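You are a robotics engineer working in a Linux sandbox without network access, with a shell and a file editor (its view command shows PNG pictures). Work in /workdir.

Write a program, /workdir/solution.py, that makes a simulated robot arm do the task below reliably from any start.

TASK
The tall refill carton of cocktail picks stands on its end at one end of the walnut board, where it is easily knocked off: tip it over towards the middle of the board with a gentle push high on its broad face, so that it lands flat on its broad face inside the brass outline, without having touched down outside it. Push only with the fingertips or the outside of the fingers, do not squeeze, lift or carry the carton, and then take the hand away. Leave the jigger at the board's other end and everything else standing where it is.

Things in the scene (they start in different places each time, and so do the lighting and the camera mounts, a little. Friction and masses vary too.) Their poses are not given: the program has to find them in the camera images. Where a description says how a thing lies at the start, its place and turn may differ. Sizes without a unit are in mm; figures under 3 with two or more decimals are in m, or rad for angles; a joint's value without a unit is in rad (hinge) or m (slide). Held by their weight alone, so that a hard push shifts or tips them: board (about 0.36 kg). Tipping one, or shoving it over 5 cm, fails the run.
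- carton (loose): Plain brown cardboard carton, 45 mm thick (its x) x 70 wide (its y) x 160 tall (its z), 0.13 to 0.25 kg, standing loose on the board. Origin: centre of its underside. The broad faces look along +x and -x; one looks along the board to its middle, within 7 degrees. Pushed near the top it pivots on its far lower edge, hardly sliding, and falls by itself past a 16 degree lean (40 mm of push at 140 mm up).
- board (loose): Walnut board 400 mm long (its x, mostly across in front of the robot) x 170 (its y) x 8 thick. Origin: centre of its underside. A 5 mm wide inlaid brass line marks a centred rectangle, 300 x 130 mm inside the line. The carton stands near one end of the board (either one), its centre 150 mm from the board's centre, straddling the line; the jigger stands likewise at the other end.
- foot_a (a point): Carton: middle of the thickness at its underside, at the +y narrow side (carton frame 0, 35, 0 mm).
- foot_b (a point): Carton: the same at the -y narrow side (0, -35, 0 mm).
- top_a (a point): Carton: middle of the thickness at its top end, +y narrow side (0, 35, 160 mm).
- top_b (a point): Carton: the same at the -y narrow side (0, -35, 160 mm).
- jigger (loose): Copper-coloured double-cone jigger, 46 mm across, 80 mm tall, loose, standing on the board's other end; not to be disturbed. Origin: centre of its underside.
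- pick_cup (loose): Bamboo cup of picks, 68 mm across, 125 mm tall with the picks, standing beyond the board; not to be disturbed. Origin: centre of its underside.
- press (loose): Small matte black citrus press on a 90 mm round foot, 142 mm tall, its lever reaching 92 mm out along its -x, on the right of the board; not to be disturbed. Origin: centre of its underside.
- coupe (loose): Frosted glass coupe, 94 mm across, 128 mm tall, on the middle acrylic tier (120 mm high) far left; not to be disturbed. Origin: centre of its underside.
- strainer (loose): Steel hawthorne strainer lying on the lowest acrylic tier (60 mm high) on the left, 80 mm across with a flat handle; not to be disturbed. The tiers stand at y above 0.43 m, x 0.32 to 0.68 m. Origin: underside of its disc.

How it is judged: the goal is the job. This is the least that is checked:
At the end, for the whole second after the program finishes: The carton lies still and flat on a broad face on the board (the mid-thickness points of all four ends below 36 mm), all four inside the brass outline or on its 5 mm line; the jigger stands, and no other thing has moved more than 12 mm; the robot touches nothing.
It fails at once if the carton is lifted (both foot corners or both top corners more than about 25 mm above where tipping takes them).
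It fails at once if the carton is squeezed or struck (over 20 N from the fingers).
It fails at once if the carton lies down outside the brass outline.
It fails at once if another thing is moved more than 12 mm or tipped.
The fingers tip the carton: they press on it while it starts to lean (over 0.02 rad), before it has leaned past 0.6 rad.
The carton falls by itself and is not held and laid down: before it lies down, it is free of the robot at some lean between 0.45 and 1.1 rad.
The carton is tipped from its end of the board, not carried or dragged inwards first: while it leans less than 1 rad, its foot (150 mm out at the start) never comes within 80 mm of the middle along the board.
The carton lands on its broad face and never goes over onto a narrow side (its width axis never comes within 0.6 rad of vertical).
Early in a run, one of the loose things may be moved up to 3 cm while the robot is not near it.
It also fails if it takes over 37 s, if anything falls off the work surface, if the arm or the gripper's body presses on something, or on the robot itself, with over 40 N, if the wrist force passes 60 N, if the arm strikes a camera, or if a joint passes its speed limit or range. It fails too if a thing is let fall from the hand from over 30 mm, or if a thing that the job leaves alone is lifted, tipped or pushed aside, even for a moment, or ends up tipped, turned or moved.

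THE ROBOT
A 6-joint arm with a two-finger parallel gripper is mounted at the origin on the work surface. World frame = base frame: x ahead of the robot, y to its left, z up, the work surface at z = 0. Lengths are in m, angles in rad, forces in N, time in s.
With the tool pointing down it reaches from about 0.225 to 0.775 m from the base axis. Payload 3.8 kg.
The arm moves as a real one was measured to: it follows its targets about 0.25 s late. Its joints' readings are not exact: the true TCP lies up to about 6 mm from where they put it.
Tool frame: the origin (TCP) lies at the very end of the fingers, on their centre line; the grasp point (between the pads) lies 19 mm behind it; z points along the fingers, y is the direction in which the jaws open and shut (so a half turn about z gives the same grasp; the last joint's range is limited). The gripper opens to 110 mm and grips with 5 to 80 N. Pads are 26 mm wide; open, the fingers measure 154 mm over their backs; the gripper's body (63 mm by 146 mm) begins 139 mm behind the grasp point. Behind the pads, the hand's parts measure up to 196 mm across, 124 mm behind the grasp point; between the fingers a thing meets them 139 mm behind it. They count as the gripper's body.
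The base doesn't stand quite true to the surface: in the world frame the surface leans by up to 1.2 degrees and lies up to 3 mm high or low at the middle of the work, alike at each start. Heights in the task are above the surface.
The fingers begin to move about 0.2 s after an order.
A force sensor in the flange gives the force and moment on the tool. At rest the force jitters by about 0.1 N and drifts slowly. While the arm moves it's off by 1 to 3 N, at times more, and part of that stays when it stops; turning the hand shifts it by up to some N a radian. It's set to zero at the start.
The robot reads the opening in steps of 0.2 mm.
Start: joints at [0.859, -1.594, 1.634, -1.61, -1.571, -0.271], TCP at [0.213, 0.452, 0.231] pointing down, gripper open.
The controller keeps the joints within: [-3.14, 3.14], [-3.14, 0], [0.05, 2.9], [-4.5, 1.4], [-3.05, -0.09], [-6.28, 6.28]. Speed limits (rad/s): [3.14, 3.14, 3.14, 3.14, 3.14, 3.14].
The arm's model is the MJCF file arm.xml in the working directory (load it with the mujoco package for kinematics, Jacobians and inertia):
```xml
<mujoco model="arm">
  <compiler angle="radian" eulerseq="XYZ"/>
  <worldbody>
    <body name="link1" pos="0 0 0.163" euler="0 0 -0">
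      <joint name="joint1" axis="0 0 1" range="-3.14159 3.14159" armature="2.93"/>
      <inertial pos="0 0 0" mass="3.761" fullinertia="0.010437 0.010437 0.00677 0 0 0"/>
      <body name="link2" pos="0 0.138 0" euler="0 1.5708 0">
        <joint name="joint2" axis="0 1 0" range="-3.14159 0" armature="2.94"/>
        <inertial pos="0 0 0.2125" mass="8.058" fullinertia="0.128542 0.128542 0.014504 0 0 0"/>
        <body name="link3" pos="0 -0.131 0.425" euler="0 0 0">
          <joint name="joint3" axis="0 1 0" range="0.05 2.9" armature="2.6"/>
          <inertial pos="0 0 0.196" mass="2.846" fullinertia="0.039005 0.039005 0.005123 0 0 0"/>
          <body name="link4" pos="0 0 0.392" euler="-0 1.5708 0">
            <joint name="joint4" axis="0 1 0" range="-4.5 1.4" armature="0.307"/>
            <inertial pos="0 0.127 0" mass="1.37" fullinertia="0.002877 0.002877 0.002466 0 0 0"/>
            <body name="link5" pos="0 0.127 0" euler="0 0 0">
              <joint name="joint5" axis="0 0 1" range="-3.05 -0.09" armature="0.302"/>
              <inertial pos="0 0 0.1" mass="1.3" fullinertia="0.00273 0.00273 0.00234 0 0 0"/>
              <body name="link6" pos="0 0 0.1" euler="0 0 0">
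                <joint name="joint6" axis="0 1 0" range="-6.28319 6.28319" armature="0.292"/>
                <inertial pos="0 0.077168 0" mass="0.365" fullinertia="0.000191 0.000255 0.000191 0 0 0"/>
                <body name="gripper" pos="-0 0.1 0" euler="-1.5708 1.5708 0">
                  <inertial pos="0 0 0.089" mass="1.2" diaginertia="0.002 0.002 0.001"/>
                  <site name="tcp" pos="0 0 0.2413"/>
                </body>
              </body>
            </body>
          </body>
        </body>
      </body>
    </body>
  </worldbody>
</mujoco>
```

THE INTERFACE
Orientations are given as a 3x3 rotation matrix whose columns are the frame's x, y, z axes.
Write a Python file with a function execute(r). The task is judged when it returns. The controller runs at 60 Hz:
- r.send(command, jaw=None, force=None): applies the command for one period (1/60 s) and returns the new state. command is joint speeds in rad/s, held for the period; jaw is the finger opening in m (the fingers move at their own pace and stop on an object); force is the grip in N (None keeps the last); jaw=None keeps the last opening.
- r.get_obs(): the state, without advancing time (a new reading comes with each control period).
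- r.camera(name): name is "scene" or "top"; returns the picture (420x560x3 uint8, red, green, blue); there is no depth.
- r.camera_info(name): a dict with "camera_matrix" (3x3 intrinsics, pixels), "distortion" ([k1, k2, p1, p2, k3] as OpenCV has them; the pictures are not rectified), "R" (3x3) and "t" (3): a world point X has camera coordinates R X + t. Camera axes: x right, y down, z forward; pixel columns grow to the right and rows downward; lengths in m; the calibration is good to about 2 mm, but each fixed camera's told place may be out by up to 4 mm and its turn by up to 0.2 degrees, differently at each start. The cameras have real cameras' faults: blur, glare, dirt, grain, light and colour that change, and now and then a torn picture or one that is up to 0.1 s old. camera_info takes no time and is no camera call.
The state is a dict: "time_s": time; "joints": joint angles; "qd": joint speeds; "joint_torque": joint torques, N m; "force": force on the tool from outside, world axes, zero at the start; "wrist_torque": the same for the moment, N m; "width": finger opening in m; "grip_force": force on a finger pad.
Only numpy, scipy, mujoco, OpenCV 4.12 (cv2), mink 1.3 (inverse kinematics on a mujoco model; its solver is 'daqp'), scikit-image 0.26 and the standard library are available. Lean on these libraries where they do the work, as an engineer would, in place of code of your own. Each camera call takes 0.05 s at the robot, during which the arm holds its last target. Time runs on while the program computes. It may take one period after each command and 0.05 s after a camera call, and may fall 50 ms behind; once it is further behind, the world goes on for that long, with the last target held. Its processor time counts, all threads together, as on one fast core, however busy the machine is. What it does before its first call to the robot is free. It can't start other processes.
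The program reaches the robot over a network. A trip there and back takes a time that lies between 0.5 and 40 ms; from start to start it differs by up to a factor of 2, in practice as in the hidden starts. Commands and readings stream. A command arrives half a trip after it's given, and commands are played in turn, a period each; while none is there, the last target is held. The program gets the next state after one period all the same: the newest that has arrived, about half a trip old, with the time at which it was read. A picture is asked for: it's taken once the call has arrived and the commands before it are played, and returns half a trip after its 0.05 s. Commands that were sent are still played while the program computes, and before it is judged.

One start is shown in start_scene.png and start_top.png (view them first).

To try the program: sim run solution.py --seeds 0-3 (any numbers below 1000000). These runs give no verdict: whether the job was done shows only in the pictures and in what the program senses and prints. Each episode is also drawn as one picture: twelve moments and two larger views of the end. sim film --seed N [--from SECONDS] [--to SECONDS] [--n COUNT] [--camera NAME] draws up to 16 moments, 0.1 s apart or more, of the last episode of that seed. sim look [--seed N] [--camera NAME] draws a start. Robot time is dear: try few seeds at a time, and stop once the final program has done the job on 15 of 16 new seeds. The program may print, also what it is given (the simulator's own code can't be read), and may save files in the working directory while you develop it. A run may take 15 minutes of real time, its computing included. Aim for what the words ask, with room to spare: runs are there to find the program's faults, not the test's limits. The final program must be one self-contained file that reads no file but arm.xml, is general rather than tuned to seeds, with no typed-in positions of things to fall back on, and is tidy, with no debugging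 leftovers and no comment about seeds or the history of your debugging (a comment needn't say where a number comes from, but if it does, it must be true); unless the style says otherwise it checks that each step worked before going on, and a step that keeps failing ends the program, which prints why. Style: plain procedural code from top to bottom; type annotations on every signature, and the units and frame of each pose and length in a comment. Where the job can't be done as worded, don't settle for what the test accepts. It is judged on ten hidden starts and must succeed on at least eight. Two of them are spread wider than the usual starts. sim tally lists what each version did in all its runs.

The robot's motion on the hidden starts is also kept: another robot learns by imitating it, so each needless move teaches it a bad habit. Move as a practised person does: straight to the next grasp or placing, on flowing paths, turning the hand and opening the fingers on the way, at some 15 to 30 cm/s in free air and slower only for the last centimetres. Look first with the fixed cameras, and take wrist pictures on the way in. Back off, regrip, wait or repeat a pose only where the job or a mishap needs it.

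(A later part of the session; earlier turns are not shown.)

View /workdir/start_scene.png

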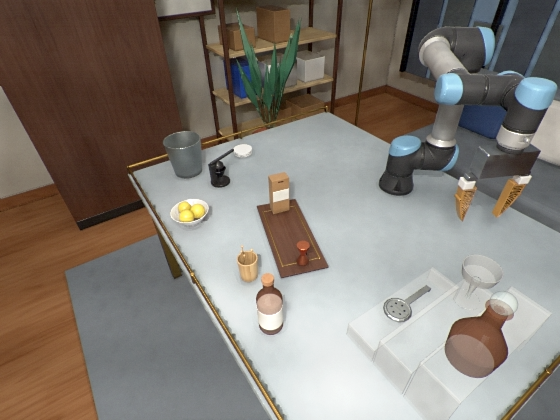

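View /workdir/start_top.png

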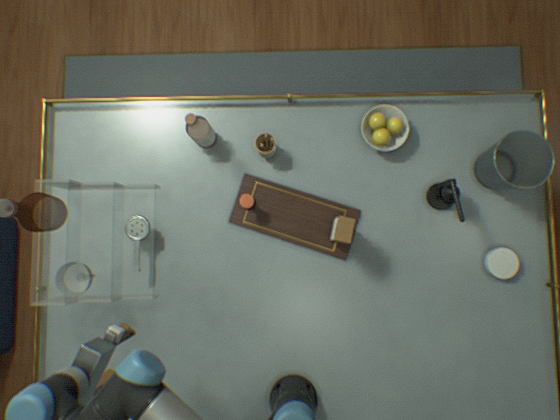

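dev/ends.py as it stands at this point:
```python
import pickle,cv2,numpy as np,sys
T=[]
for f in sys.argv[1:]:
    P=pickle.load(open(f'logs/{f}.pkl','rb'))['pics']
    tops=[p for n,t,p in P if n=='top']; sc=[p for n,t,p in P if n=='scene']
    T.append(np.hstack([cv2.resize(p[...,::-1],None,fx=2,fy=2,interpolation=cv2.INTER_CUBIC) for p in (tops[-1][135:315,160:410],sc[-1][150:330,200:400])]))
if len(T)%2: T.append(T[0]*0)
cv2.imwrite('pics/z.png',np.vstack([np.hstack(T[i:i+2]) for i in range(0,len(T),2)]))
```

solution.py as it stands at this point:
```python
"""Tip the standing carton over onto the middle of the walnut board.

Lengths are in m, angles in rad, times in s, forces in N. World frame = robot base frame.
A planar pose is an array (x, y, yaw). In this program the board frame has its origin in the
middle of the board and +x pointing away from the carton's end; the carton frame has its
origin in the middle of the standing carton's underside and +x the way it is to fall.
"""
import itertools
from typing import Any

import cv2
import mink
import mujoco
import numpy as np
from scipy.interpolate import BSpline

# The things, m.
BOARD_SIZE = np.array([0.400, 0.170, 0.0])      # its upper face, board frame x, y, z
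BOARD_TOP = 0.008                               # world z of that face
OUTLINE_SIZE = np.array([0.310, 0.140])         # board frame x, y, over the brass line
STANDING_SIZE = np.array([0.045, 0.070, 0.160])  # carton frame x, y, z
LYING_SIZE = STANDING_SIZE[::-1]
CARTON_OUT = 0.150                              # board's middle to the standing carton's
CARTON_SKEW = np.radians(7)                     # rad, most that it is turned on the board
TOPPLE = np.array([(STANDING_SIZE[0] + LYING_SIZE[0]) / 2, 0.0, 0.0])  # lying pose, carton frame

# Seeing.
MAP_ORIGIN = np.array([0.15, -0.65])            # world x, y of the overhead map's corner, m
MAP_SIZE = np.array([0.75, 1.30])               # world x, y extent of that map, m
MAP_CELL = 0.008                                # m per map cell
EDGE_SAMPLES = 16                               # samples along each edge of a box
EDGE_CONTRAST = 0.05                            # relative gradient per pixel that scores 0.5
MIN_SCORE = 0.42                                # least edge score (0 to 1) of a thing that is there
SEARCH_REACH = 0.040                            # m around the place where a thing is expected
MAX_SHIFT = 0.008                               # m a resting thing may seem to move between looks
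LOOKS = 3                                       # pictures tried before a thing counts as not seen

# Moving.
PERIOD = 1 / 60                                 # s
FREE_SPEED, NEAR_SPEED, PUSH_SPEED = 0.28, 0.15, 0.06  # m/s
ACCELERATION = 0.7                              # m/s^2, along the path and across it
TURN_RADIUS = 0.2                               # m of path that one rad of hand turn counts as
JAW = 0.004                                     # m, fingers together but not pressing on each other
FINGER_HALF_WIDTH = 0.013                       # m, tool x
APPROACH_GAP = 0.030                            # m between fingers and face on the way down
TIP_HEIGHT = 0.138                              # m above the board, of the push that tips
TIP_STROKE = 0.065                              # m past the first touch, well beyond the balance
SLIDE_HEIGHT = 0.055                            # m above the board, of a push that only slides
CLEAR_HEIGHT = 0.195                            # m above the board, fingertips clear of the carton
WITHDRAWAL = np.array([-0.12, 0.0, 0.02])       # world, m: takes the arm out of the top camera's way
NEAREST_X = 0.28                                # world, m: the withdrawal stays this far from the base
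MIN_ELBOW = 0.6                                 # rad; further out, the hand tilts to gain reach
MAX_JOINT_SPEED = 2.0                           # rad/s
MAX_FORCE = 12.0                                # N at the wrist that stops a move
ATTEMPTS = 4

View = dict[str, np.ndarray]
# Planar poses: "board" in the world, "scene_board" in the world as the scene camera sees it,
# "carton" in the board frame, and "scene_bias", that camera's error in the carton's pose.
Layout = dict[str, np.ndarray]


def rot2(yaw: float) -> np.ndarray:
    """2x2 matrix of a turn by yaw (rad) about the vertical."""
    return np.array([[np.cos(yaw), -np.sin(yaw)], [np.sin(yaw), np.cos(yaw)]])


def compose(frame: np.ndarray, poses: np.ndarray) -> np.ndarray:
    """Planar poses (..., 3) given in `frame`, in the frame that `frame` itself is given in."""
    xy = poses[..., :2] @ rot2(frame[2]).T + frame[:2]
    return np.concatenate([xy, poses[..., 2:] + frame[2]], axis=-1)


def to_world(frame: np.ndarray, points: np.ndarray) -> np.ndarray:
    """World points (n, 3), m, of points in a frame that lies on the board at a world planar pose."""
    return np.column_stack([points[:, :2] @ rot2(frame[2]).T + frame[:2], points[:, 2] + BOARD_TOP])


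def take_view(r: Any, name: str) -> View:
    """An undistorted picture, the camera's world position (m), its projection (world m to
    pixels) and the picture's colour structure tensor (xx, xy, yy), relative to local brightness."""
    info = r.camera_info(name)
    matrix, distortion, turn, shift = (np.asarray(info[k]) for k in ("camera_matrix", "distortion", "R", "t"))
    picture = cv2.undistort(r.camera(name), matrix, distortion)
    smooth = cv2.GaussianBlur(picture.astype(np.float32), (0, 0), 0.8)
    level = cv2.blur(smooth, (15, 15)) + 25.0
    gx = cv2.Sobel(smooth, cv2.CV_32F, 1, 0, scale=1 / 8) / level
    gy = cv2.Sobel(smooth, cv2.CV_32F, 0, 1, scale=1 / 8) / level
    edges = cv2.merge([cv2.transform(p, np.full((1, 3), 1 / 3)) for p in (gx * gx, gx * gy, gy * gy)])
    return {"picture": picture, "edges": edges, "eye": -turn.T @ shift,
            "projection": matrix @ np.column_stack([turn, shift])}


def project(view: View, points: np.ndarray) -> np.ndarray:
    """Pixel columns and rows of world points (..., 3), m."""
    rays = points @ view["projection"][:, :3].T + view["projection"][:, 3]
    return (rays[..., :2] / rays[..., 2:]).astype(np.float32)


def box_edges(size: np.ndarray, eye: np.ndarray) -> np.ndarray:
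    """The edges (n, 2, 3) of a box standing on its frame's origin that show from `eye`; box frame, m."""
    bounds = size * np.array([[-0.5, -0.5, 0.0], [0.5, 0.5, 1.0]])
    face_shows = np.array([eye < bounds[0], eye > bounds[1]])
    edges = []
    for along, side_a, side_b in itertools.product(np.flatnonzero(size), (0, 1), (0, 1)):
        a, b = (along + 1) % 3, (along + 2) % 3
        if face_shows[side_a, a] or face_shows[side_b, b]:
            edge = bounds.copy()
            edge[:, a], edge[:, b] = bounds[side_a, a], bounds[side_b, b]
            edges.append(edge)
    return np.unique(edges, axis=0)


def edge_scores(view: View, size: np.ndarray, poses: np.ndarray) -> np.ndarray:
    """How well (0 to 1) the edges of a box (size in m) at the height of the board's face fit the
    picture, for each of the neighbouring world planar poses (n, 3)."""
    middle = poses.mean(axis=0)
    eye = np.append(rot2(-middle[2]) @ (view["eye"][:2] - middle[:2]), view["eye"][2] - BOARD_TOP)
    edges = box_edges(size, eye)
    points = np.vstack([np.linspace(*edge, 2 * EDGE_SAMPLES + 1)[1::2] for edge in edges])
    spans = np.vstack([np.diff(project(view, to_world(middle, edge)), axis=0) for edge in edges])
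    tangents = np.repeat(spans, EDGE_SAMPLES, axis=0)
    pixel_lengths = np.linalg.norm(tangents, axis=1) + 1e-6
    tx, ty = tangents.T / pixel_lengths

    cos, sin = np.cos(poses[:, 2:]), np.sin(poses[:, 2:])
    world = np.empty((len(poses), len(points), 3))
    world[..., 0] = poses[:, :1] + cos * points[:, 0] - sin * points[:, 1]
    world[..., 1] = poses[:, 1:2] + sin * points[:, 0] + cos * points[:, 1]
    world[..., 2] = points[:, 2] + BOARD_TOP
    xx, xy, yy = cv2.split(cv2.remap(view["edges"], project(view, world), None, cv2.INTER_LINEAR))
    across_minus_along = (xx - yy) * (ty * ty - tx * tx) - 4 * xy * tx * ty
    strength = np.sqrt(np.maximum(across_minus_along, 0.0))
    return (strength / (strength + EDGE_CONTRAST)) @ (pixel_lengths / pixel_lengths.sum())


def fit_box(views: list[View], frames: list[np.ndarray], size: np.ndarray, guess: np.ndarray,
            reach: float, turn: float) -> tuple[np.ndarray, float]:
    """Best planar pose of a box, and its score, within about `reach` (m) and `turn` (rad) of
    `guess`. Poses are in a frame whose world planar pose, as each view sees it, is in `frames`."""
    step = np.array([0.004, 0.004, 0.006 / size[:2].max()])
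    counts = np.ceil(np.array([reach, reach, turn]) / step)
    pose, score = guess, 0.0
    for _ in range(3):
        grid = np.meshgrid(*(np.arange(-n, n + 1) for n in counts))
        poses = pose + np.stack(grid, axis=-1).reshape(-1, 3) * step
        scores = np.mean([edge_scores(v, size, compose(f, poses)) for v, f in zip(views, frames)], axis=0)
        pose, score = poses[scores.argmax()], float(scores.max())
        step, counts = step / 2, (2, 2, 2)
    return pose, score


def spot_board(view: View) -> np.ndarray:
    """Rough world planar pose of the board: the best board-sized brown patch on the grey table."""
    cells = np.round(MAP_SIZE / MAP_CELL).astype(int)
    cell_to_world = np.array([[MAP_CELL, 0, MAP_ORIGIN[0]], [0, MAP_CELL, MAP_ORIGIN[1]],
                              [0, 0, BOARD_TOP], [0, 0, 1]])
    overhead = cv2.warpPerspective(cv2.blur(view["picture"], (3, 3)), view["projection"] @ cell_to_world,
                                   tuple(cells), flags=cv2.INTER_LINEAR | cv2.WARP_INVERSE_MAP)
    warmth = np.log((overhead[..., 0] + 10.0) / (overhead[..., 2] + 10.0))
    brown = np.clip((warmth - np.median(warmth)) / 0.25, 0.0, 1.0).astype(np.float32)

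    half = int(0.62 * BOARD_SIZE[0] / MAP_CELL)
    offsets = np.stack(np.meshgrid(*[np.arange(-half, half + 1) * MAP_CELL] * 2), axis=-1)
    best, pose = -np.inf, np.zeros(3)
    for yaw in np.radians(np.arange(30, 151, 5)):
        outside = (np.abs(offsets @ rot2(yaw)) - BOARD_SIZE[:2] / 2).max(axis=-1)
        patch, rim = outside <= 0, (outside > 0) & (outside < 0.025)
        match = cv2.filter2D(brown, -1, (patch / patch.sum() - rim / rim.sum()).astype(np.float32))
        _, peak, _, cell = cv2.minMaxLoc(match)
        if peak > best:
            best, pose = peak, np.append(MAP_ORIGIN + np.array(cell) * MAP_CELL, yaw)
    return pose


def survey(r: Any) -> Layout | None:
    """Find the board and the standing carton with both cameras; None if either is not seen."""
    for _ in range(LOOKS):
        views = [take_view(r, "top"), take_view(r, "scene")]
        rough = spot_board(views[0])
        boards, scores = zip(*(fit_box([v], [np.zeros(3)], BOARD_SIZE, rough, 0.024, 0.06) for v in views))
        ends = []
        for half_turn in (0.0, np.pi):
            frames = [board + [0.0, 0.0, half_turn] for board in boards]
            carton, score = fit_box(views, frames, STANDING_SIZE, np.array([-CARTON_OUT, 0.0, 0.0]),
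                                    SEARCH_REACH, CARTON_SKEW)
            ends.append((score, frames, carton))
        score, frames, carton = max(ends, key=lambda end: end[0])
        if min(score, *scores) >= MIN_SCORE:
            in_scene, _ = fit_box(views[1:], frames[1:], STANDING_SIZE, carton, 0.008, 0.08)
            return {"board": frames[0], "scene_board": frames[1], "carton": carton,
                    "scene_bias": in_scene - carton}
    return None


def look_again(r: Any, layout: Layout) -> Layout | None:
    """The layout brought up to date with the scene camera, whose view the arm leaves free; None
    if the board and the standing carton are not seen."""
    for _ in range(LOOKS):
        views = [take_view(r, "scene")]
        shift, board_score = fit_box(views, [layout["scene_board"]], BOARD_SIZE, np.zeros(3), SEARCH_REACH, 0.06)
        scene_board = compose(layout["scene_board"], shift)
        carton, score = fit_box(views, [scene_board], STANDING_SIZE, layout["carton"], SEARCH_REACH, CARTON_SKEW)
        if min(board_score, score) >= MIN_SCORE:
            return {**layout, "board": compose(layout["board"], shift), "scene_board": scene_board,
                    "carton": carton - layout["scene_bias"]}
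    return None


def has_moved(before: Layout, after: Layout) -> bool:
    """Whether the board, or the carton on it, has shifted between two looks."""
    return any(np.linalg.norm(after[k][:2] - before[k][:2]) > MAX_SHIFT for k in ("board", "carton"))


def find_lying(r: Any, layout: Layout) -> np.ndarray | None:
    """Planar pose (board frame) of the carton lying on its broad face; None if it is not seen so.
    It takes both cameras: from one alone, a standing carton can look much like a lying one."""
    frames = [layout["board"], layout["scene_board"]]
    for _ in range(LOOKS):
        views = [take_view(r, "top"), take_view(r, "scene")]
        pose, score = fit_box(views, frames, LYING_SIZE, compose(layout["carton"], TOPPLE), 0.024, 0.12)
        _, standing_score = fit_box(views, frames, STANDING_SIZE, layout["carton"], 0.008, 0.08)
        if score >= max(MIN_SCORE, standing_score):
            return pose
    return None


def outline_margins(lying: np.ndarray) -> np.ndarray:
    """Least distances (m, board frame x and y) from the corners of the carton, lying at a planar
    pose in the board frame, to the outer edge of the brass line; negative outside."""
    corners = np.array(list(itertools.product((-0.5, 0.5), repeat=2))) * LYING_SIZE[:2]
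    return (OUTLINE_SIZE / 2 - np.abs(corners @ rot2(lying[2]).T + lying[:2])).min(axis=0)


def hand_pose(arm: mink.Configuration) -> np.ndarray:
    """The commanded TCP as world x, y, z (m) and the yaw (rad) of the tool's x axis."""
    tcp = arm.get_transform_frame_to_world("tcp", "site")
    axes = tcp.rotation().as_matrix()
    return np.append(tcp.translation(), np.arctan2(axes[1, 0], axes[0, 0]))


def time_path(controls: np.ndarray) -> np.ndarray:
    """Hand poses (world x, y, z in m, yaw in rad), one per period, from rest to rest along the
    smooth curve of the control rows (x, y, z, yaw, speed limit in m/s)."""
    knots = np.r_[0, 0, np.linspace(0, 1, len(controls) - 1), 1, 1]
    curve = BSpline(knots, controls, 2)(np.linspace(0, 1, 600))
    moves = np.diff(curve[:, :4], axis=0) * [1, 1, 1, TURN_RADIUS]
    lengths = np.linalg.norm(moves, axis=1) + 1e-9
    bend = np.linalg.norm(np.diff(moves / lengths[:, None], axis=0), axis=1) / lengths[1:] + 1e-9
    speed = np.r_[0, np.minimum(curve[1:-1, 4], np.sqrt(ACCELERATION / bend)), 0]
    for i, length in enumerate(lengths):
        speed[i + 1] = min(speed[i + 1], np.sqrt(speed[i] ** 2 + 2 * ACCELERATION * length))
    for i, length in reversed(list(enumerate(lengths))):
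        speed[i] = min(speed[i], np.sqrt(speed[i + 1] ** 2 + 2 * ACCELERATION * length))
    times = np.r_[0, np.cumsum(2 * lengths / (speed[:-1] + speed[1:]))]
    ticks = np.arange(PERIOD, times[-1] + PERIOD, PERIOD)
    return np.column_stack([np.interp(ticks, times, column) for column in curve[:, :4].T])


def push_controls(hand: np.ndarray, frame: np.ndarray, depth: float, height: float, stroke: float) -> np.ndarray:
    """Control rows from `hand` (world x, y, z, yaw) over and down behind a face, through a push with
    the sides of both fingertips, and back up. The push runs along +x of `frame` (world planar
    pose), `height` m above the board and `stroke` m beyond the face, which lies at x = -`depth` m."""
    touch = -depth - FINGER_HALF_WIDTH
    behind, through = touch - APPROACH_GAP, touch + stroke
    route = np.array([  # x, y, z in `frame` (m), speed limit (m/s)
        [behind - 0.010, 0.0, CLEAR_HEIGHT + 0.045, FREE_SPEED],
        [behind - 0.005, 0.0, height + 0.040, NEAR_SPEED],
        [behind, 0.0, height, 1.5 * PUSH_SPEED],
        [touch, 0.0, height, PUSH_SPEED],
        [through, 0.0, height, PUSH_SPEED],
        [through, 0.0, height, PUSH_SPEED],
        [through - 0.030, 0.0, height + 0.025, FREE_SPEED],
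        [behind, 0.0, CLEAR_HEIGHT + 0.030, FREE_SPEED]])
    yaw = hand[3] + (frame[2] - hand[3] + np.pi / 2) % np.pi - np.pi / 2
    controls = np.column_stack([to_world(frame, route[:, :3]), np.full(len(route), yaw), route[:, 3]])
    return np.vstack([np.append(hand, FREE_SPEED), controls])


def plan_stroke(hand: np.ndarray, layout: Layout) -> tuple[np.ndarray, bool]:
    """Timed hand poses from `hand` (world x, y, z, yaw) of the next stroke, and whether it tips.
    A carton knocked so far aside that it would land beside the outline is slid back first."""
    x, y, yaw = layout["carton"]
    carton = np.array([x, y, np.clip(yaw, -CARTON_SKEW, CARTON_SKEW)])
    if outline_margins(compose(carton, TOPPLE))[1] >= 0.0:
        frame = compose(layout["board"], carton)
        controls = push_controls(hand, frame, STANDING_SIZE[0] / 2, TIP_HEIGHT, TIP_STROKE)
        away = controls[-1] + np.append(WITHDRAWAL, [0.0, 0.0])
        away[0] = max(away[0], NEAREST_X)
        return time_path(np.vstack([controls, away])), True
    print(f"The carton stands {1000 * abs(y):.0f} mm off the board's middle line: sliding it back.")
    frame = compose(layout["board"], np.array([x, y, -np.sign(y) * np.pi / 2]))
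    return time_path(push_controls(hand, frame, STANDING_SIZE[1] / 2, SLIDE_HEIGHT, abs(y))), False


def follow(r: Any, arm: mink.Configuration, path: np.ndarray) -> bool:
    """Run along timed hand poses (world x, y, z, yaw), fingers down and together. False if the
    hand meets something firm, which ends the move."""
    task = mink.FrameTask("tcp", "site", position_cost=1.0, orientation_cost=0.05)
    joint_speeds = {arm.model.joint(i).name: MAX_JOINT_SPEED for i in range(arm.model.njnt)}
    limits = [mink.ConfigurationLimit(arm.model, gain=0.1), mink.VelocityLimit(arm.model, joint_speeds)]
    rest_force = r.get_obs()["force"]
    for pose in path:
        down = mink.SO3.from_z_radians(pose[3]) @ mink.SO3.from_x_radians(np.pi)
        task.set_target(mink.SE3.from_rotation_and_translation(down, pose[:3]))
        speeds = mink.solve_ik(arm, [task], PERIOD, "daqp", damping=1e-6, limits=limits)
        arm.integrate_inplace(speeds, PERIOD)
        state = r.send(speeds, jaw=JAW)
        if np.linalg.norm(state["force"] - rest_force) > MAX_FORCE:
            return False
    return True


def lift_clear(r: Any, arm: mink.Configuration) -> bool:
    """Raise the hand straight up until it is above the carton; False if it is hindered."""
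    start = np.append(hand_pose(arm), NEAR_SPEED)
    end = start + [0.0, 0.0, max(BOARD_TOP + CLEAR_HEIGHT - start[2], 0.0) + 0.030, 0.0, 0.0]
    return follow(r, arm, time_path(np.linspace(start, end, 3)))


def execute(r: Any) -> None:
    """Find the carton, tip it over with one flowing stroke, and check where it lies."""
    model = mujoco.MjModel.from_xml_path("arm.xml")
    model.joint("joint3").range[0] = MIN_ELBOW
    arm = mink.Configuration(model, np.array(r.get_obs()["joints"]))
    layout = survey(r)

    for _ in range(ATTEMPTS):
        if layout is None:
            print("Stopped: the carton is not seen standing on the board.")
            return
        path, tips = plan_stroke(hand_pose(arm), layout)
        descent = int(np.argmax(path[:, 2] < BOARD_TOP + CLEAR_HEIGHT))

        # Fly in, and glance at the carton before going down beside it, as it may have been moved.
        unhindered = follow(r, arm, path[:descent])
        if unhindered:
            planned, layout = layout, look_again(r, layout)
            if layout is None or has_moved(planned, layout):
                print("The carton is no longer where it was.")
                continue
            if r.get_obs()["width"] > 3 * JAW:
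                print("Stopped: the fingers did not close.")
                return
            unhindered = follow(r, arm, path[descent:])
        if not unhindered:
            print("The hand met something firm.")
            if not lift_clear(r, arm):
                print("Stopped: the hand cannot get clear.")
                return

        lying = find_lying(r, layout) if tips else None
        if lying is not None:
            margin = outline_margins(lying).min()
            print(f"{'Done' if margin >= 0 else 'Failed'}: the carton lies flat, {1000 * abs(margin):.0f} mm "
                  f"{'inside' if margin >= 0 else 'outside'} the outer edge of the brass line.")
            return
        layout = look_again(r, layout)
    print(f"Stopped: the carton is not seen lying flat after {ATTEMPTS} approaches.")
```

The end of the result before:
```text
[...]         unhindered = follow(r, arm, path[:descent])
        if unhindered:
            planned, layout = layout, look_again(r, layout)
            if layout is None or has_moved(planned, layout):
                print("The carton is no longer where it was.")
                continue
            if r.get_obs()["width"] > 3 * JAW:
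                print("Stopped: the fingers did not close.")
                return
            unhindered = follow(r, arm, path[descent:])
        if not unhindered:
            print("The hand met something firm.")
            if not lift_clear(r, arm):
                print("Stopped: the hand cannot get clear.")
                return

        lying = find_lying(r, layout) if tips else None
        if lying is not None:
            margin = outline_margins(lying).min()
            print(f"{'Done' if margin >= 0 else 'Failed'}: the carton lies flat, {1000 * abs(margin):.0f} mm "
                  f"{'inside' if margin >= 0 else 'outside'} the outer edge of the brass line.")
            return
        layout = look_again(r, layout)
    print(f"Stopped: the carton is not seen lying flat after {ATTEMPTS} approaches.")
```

```bash
cd /workdir; python - <<'E'
s=open('solution.py').read()
s=s.replace('''    """The layout brought up to date with the scene camera, whose view the arm leaves free; None
    if the board and the standing carton are not seen."""
    for _ in range(LOOKS):
        views = [take_view(r, "scene")]
        shift, board_score = fit_box(views, [layout["scene_board"]], BOARD_SIZE, np.zeros(3), SEARCH_REACH, 0.06)
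        scene_board = compose(layout["scene_board"], shift)
        carton, score = fit_box(views, [scene_board], STANDING_SIZE, layout["carton"], SEARCH_REACH, CARTON_SKEW)
        if min(board_score, score) >= MIN_SCORE:
            return {**layout, "board": compose(layout["board"], shift), "scene_board": scene_board,
                    "carton": carton - layout["scene_bias"]}
    return None
''','''    """The layout brought up to date with one picture from the scene camera, whose view the arm
    leaves free, or failing that with a new survey; None if the standing carton is not seen."""
    views = [take_view(r, "scene")]
    shift, board_score = fit_box(views, [layout["scene_board"]], BOARD_SIZE, np.zeros(3), SEARCH_REACH, 0.06)
    scene_board = compose(layout["scene_board"], shift)
    carton, score = fit_box(views, [scene_board], STANDING_SIZE, layout["carton"], SEARCH_REACH, CARTON_SKEW)
    if min(board_score, score) < MIN_SCORE:
        return survey(r)
    return {**layout, "board": compose(layout["board"], shift), "scene_board": scene_board,
            "carton": carton - layout["scene_bias"]}
''').replace('MIN_SCORE = 0.42','MIN_SCORE = 0.40')
open('solution.py','w').write(s)
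E
sim run solution.py --seeds 100-107
cat > dev/endm.py <<'E'
import cv2,glob,sys,numpy as np,os
T=[]
for s in range(int(sys.argv[1]),int(sys.argv[2])+1):
    im=cv2.imread(max(glob.glob(f'pics/film_*_{s}.png'),key=os.path.getmtime))
    t=np.hstack([im[770:1030,60:600],im[780:1040,680:1140]]); cv2.putText(t,str(s),(5,20),0,.7,(0,255,255),2); T.append(t)
cv2.imwrite('pics/z.png',np.vstack([np.hstack(T[i:i+2]) for i in range(0,len(T),2)]))
E
python dev/endm.py 100 107
```

View /workdir/pics/z.png

```text
seed 100: ran (8.02 s, 0.08 s of it while the program computed)
  peaks (forces smoothed over 0.04 s; joint_speed as a share of its limit): {'wrist_N': 1.03, 'joint_speed': 0.24}
  printed:
    Done: the carton lies flat, 12 mm inside the outer edge of the brass line.
seed 101: ran (6.88 s, 0.09 s of it while the program computed)
  peaks (forces smoothed over 0.04 s; joint_speed as a share of its limit): {'wrist_N': 1.1, 'joint_speed': 0.26}
  printed:
    Done: the carton lies flat, 24 mm inside the outer edge of the brass line.
seed 102: ran (7.0 s, 0.07 s of it while the program computed)
  peaks (forces smoothed over 0.04 s; joint_speed as a share of its limit): {'wrist_N': 1.17, 'joint_speed': 0.25}
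  printed:
    Done: the carton lies flat, 23 mm inside the outer edge of the brass line.
seed 103: ran (8.88 s, 0.07 s of it while the program computed)
  peaks (forces smoothed over 0.04 s; joint_speed as a share of its limit): {'wrist_N': 1.2, 'joint_speed': 0.31}
  printed:
    Done: the carton lies flat, 29 mm inside the outer edge of the brass line.
seed 104: ran (8.26 s, 0.08 s of it while the program computed)
  peaks (forces smoothed over 0.04 s; joint_speed as a share of its limit): {'wrist_N': 1.03, 'joint_speed': 0.26}
  printed:
    Done: the carton lies flat, 28 mm inside the outer edge of the brass line.
seed 105: ran (7.1 s, 0.09 s of it while the program computed)
  peaks (forces smoothed over 0.04 s; joint_speed as a share of its limit): {'wrist_N': 1.11, 'joint_speed': 0.24}
  printed:
    Done: the carton lies flat, 25 mm inside the outer edge of the brass line.
seed 106: ran (8.33 s, 0.07 s of it while the program computed)
  peaks (forces smoothed over 0.04 s; joint_speed as a share of its limit): {'wrist_N': 1.09, 'joint_speed': 0.3}
  printed:
    Done: the carton lies flat, 19 mm inside the outer edge of the brass line.
seed 107: ran (7.4 s, 0.07 s of it while the program computed)
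  peaks (forces smoothed over 0.04 s; joint_speed as a share of its limit): {'wrist_N': 1.01, 'joint_speed': 0.31}
  printed:
    Done: the carton lies flat, 17 mm inside the outer edge of the brass line.
seed 100 drawn, picture: /workdir/pics/film_38_100.png
seed 101 drawn, picture: /workdir/pics/film_38_101.png
seed 102 drawn, picture: /workdir/pics/film_38_102.png
seed 103 drawn, picture: /workdir/pics/film_38_103.png
seed 104 drawn, picture: /workdir/pics/film_38_104.png
seed 105 drawn, picture: /workdir/pics/film_38_105.png
seed 106 drawn, picture: /workdir/pics/film_38_106.png
seed 107 drawn, picture: /workdir/pics/film_38_107.png
8 run
```

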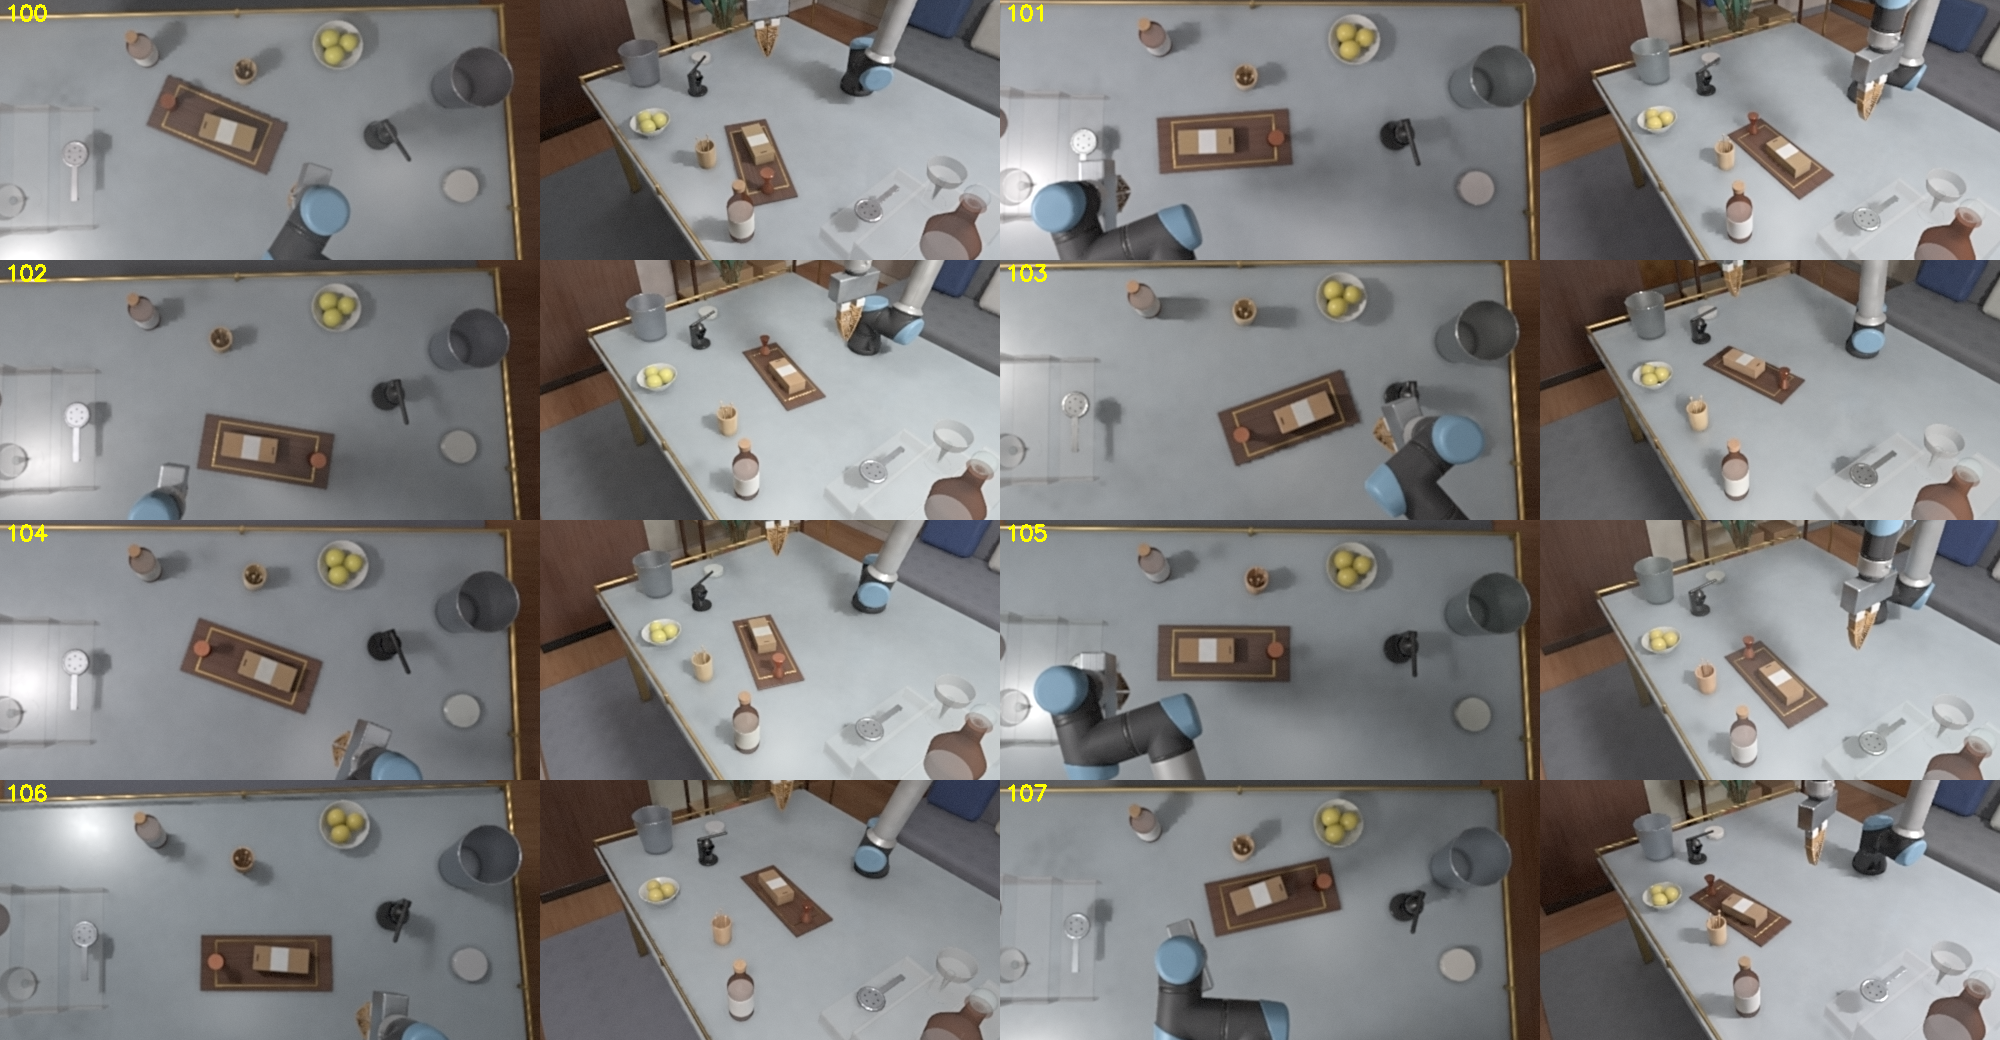

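```bash
cd /workdir; sim film --seed 103 --from 3.4 --to 6.6 --n 12; sim run solution.py --seeds 108-115 | grep -v drawn; python dev/endm.py 108 115; ls pics | grep part
```

View /workdir/pics/z.png

```text
picture: /workdir/pics/part_1_103.png
seed 108: ran (7.27 s, 0.08 s of it while the program computed)
  peaks (forces smoothed over 0.04 s; joint_speed as a share of its limit): {'wrist_N': 1.13, 'joint_speed': 0.22}
  printed:
    Done: the carton lies flat, 19 mm inside the outer edge of the brass line.
seed 109: ran (7.65 s, 0.08 s of it while the program computed)
  peaks (forces smoothed over 0.04 s; joint_speed as a share of its limit): {'wrist_N': 1.09, 'joint_speed': 0.28}
  printed:
    Done: the carton lies flat, 29 mm inside the outer edge of the brass line.
seed 110: ran (8.33 s, 0.07 s of it while the program computed)
  peaks (forces smoothed over 0.04 s; joint_speed as a share of its limit): {'wrist_N': 1.14, 'joint_speed': 0.28}
  printed:
    Done: the carton lies flat, 23 mm inside the outer edge of the brass line.
seed 111: ran (8.9 s, 0.08 s of it while the program computed)
  peaks (forces smoothed over 0.04 s; joint_speed as a share of its limit): {'wrist_N': 1.18, 'joint_speed': 0.32}
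  printed:
    Done: the carton lies flat, 18 mm inside the outer edge of the brass line.
seed 112: ran (7.84 s, 0.07 s of it while the program computed)
  peaks (forces smoothed over 0.04 s; joint_speed as a share of its limit): {'wrist_N': 1.04, 'joint_speed': 0.26}
  printed:
    Done: the carton lies flat, 26 mm inside the outer edge of the brass line.
seed 113: ran (7.16 s, 0.08 s of it while the program computed)
  peaks (forces smoothed over 0.04 s; joint_speed as a share of its limit): {'wrist_N': 1.11, 'joint_speed': 0.27}
  printed:
    Done: the carton lies flat, 16 mm inside the outer edge of the brass line.
seed 114: ran (9.07 s, 0.08 s of it while the program computed)
  peaks (forces smoothed over 0.04 s; joint_speed as a share of its limit): {'wrist_N': 1.16, 'joint_speed': 0.3}
  printed:
    Done: the carton lies flat, 29 mm inside the outer edge of the brass line.
seed 115: ran (6.29 s, 0.07 s of it while the program computed)
  peaks (forces smoothed over 0.04 s; joint_speed as a share of its limit): {'wrist_N': 1.0, 'joint_speed': 0.4}
  printed:
    Done: the carton lies flat, 30 mm inside the outer edge of the brass line.
8 run
part_0_13.png
part_1_103.png
```

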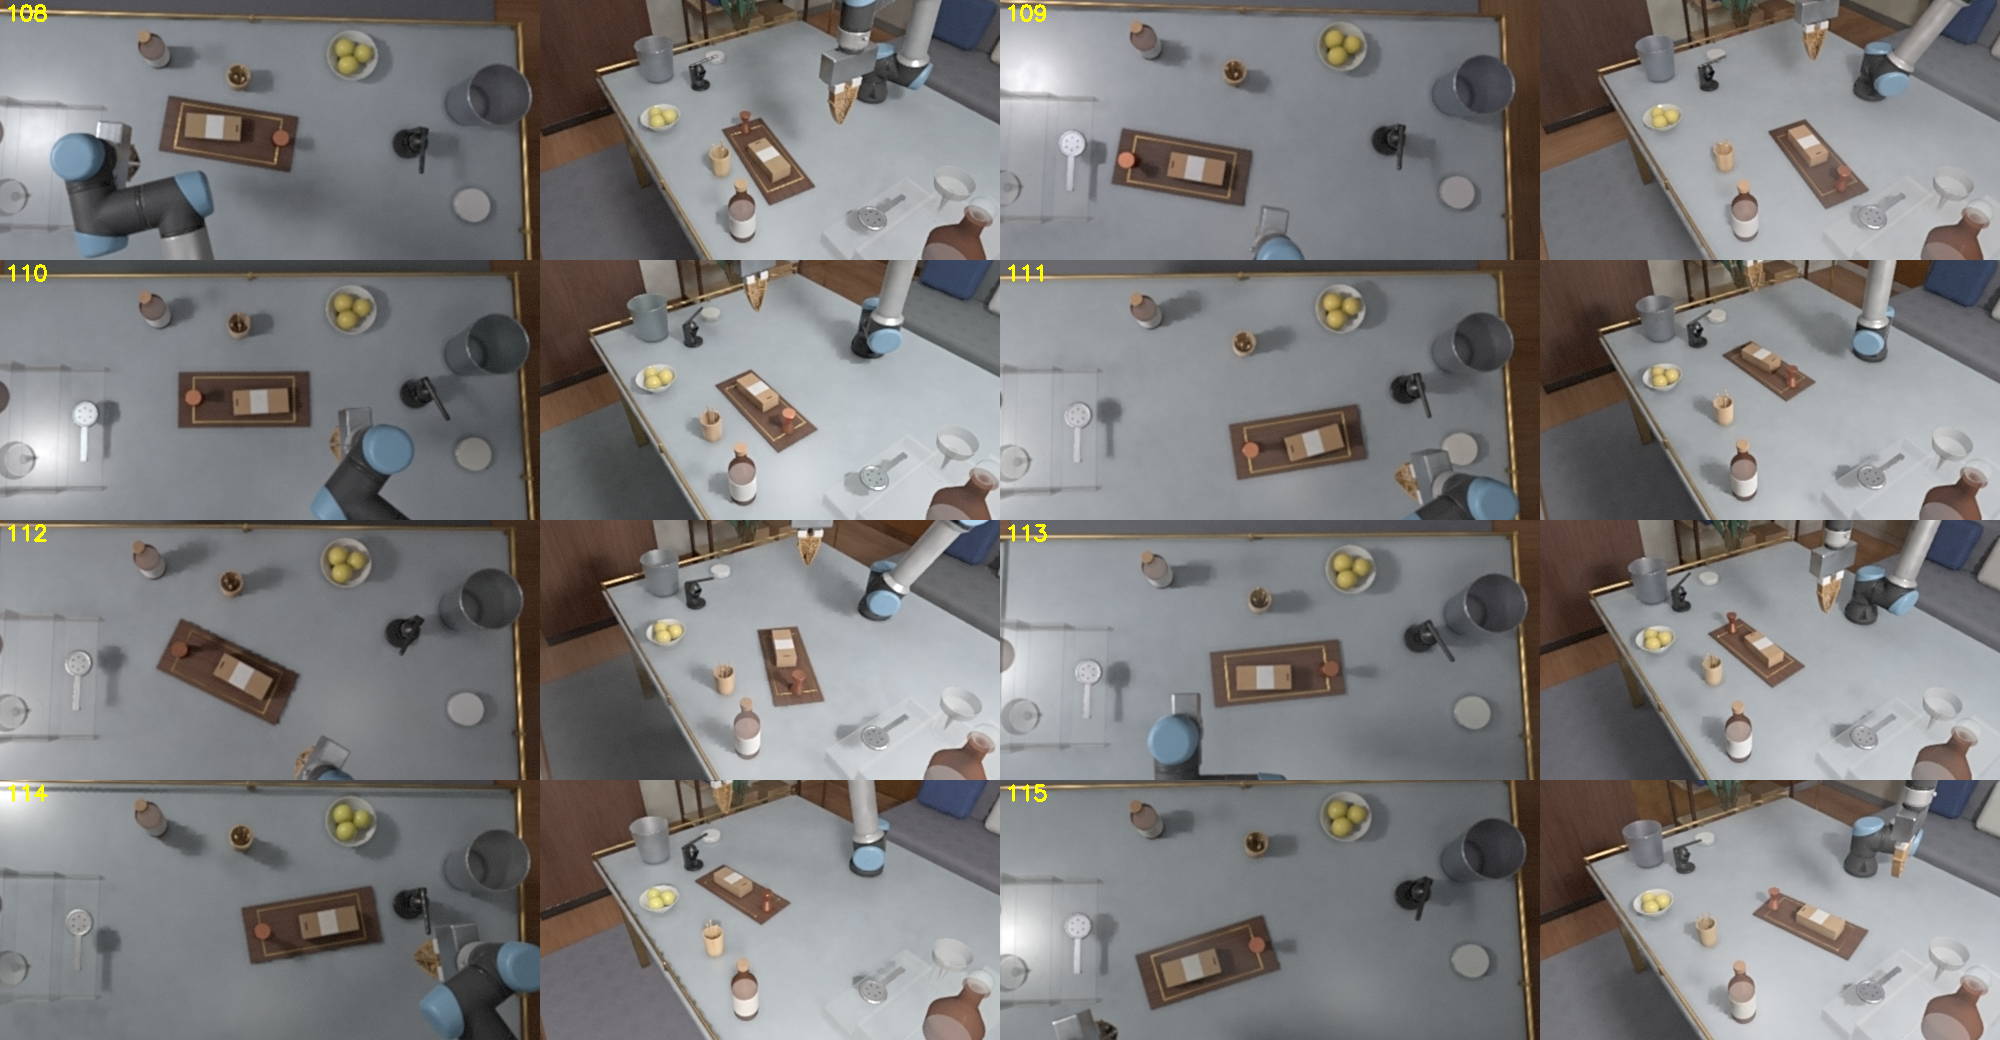

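```bash
cd /workdir; sim film --seed 114 --from 3.9 --to 6.9 --n 12; python - <<'E'
import cv2,glob,os,numpy as np
im=cv2.imread(max(glob.glob('pics/part_*_114.png'),key=os.path.getmtime)); print(im.shape)
n=im.shape[1]//4; h=im.shape[0]//3
T=[cv2.resize(im[r*h+int(.15*h):r*h+int(.6*h),c*n+int(.3*n):c*n+int(.65*n)],(420,405),interpolation=cv2.INTER_CUBIC) for r in range(3) for c in range(4)]
cv2.imwrite('pics/z.png',np.vstack([np.hstack(T[i:i+4]) for i in (0,4,8)]))
E
sim tally; grep -n "DBG\|seed" solution.py; rm -rf __pycache__
```

View /workdir/pics/z.png

```text
picture: /workdir/pics/part_2_114.png
(675, 1200, 3)
version 1, dev/grab.py: 12 runs, on seeds 0-11; peak wrist force 0 N, highest fall 0 mm, largest shift of a thing to be left alone 0 mm
version 2, dev/still.py: 8 runs, on seeds 12-19; peak wrist force 0 N, highest fall 0 mm, largest shift of a thing to be left alone 0 mm
version 3, dev/logged.py: 2 runs, on seeds 12-13; peak wrist force 1 N, highest fall 0 mm, largest shift of a thing to be left alone 1 mm
version 4, dev/logged.py: 4 runs, on seeds 20-23; peak wrist force 1 N, highest fall 0 mm, largest shift of a thing to be left alone 1 mm
version 5, dev/shoved.py: 3 runs, on seeds 21-23; peak wrist force 1 N, highest fall 0 mm, largest shift of a thing to be left alone 3 mm
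version 6, dev/short.py: 1 runs, on seeds 23; peak wrist force 1 N, highest fall 0 mm, largest shift of a thing to be left alone 1 mm
version 7, solution.py as it stands: 16 runs, on seeds 100-115; peak wrist force 1 N, highest fall 0 mm, largest shift of a thing to be left alone 2 mm
```

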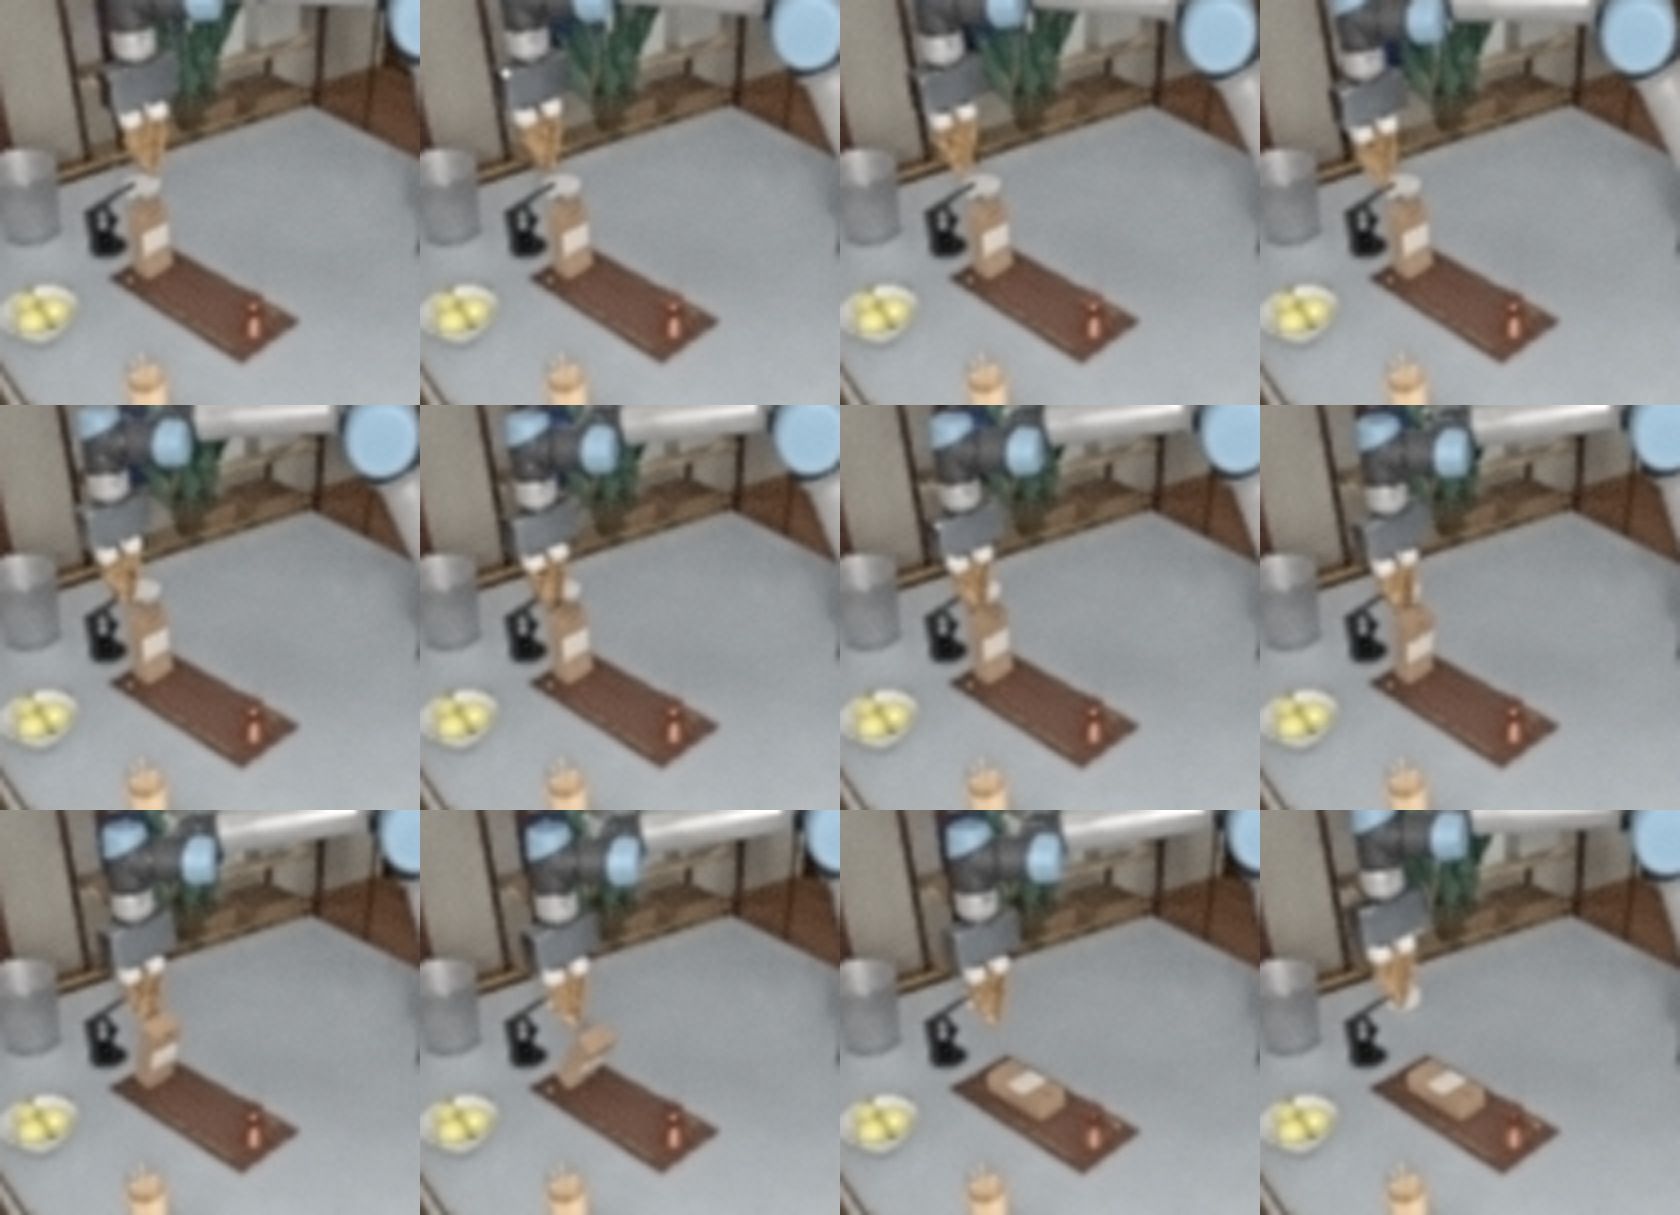

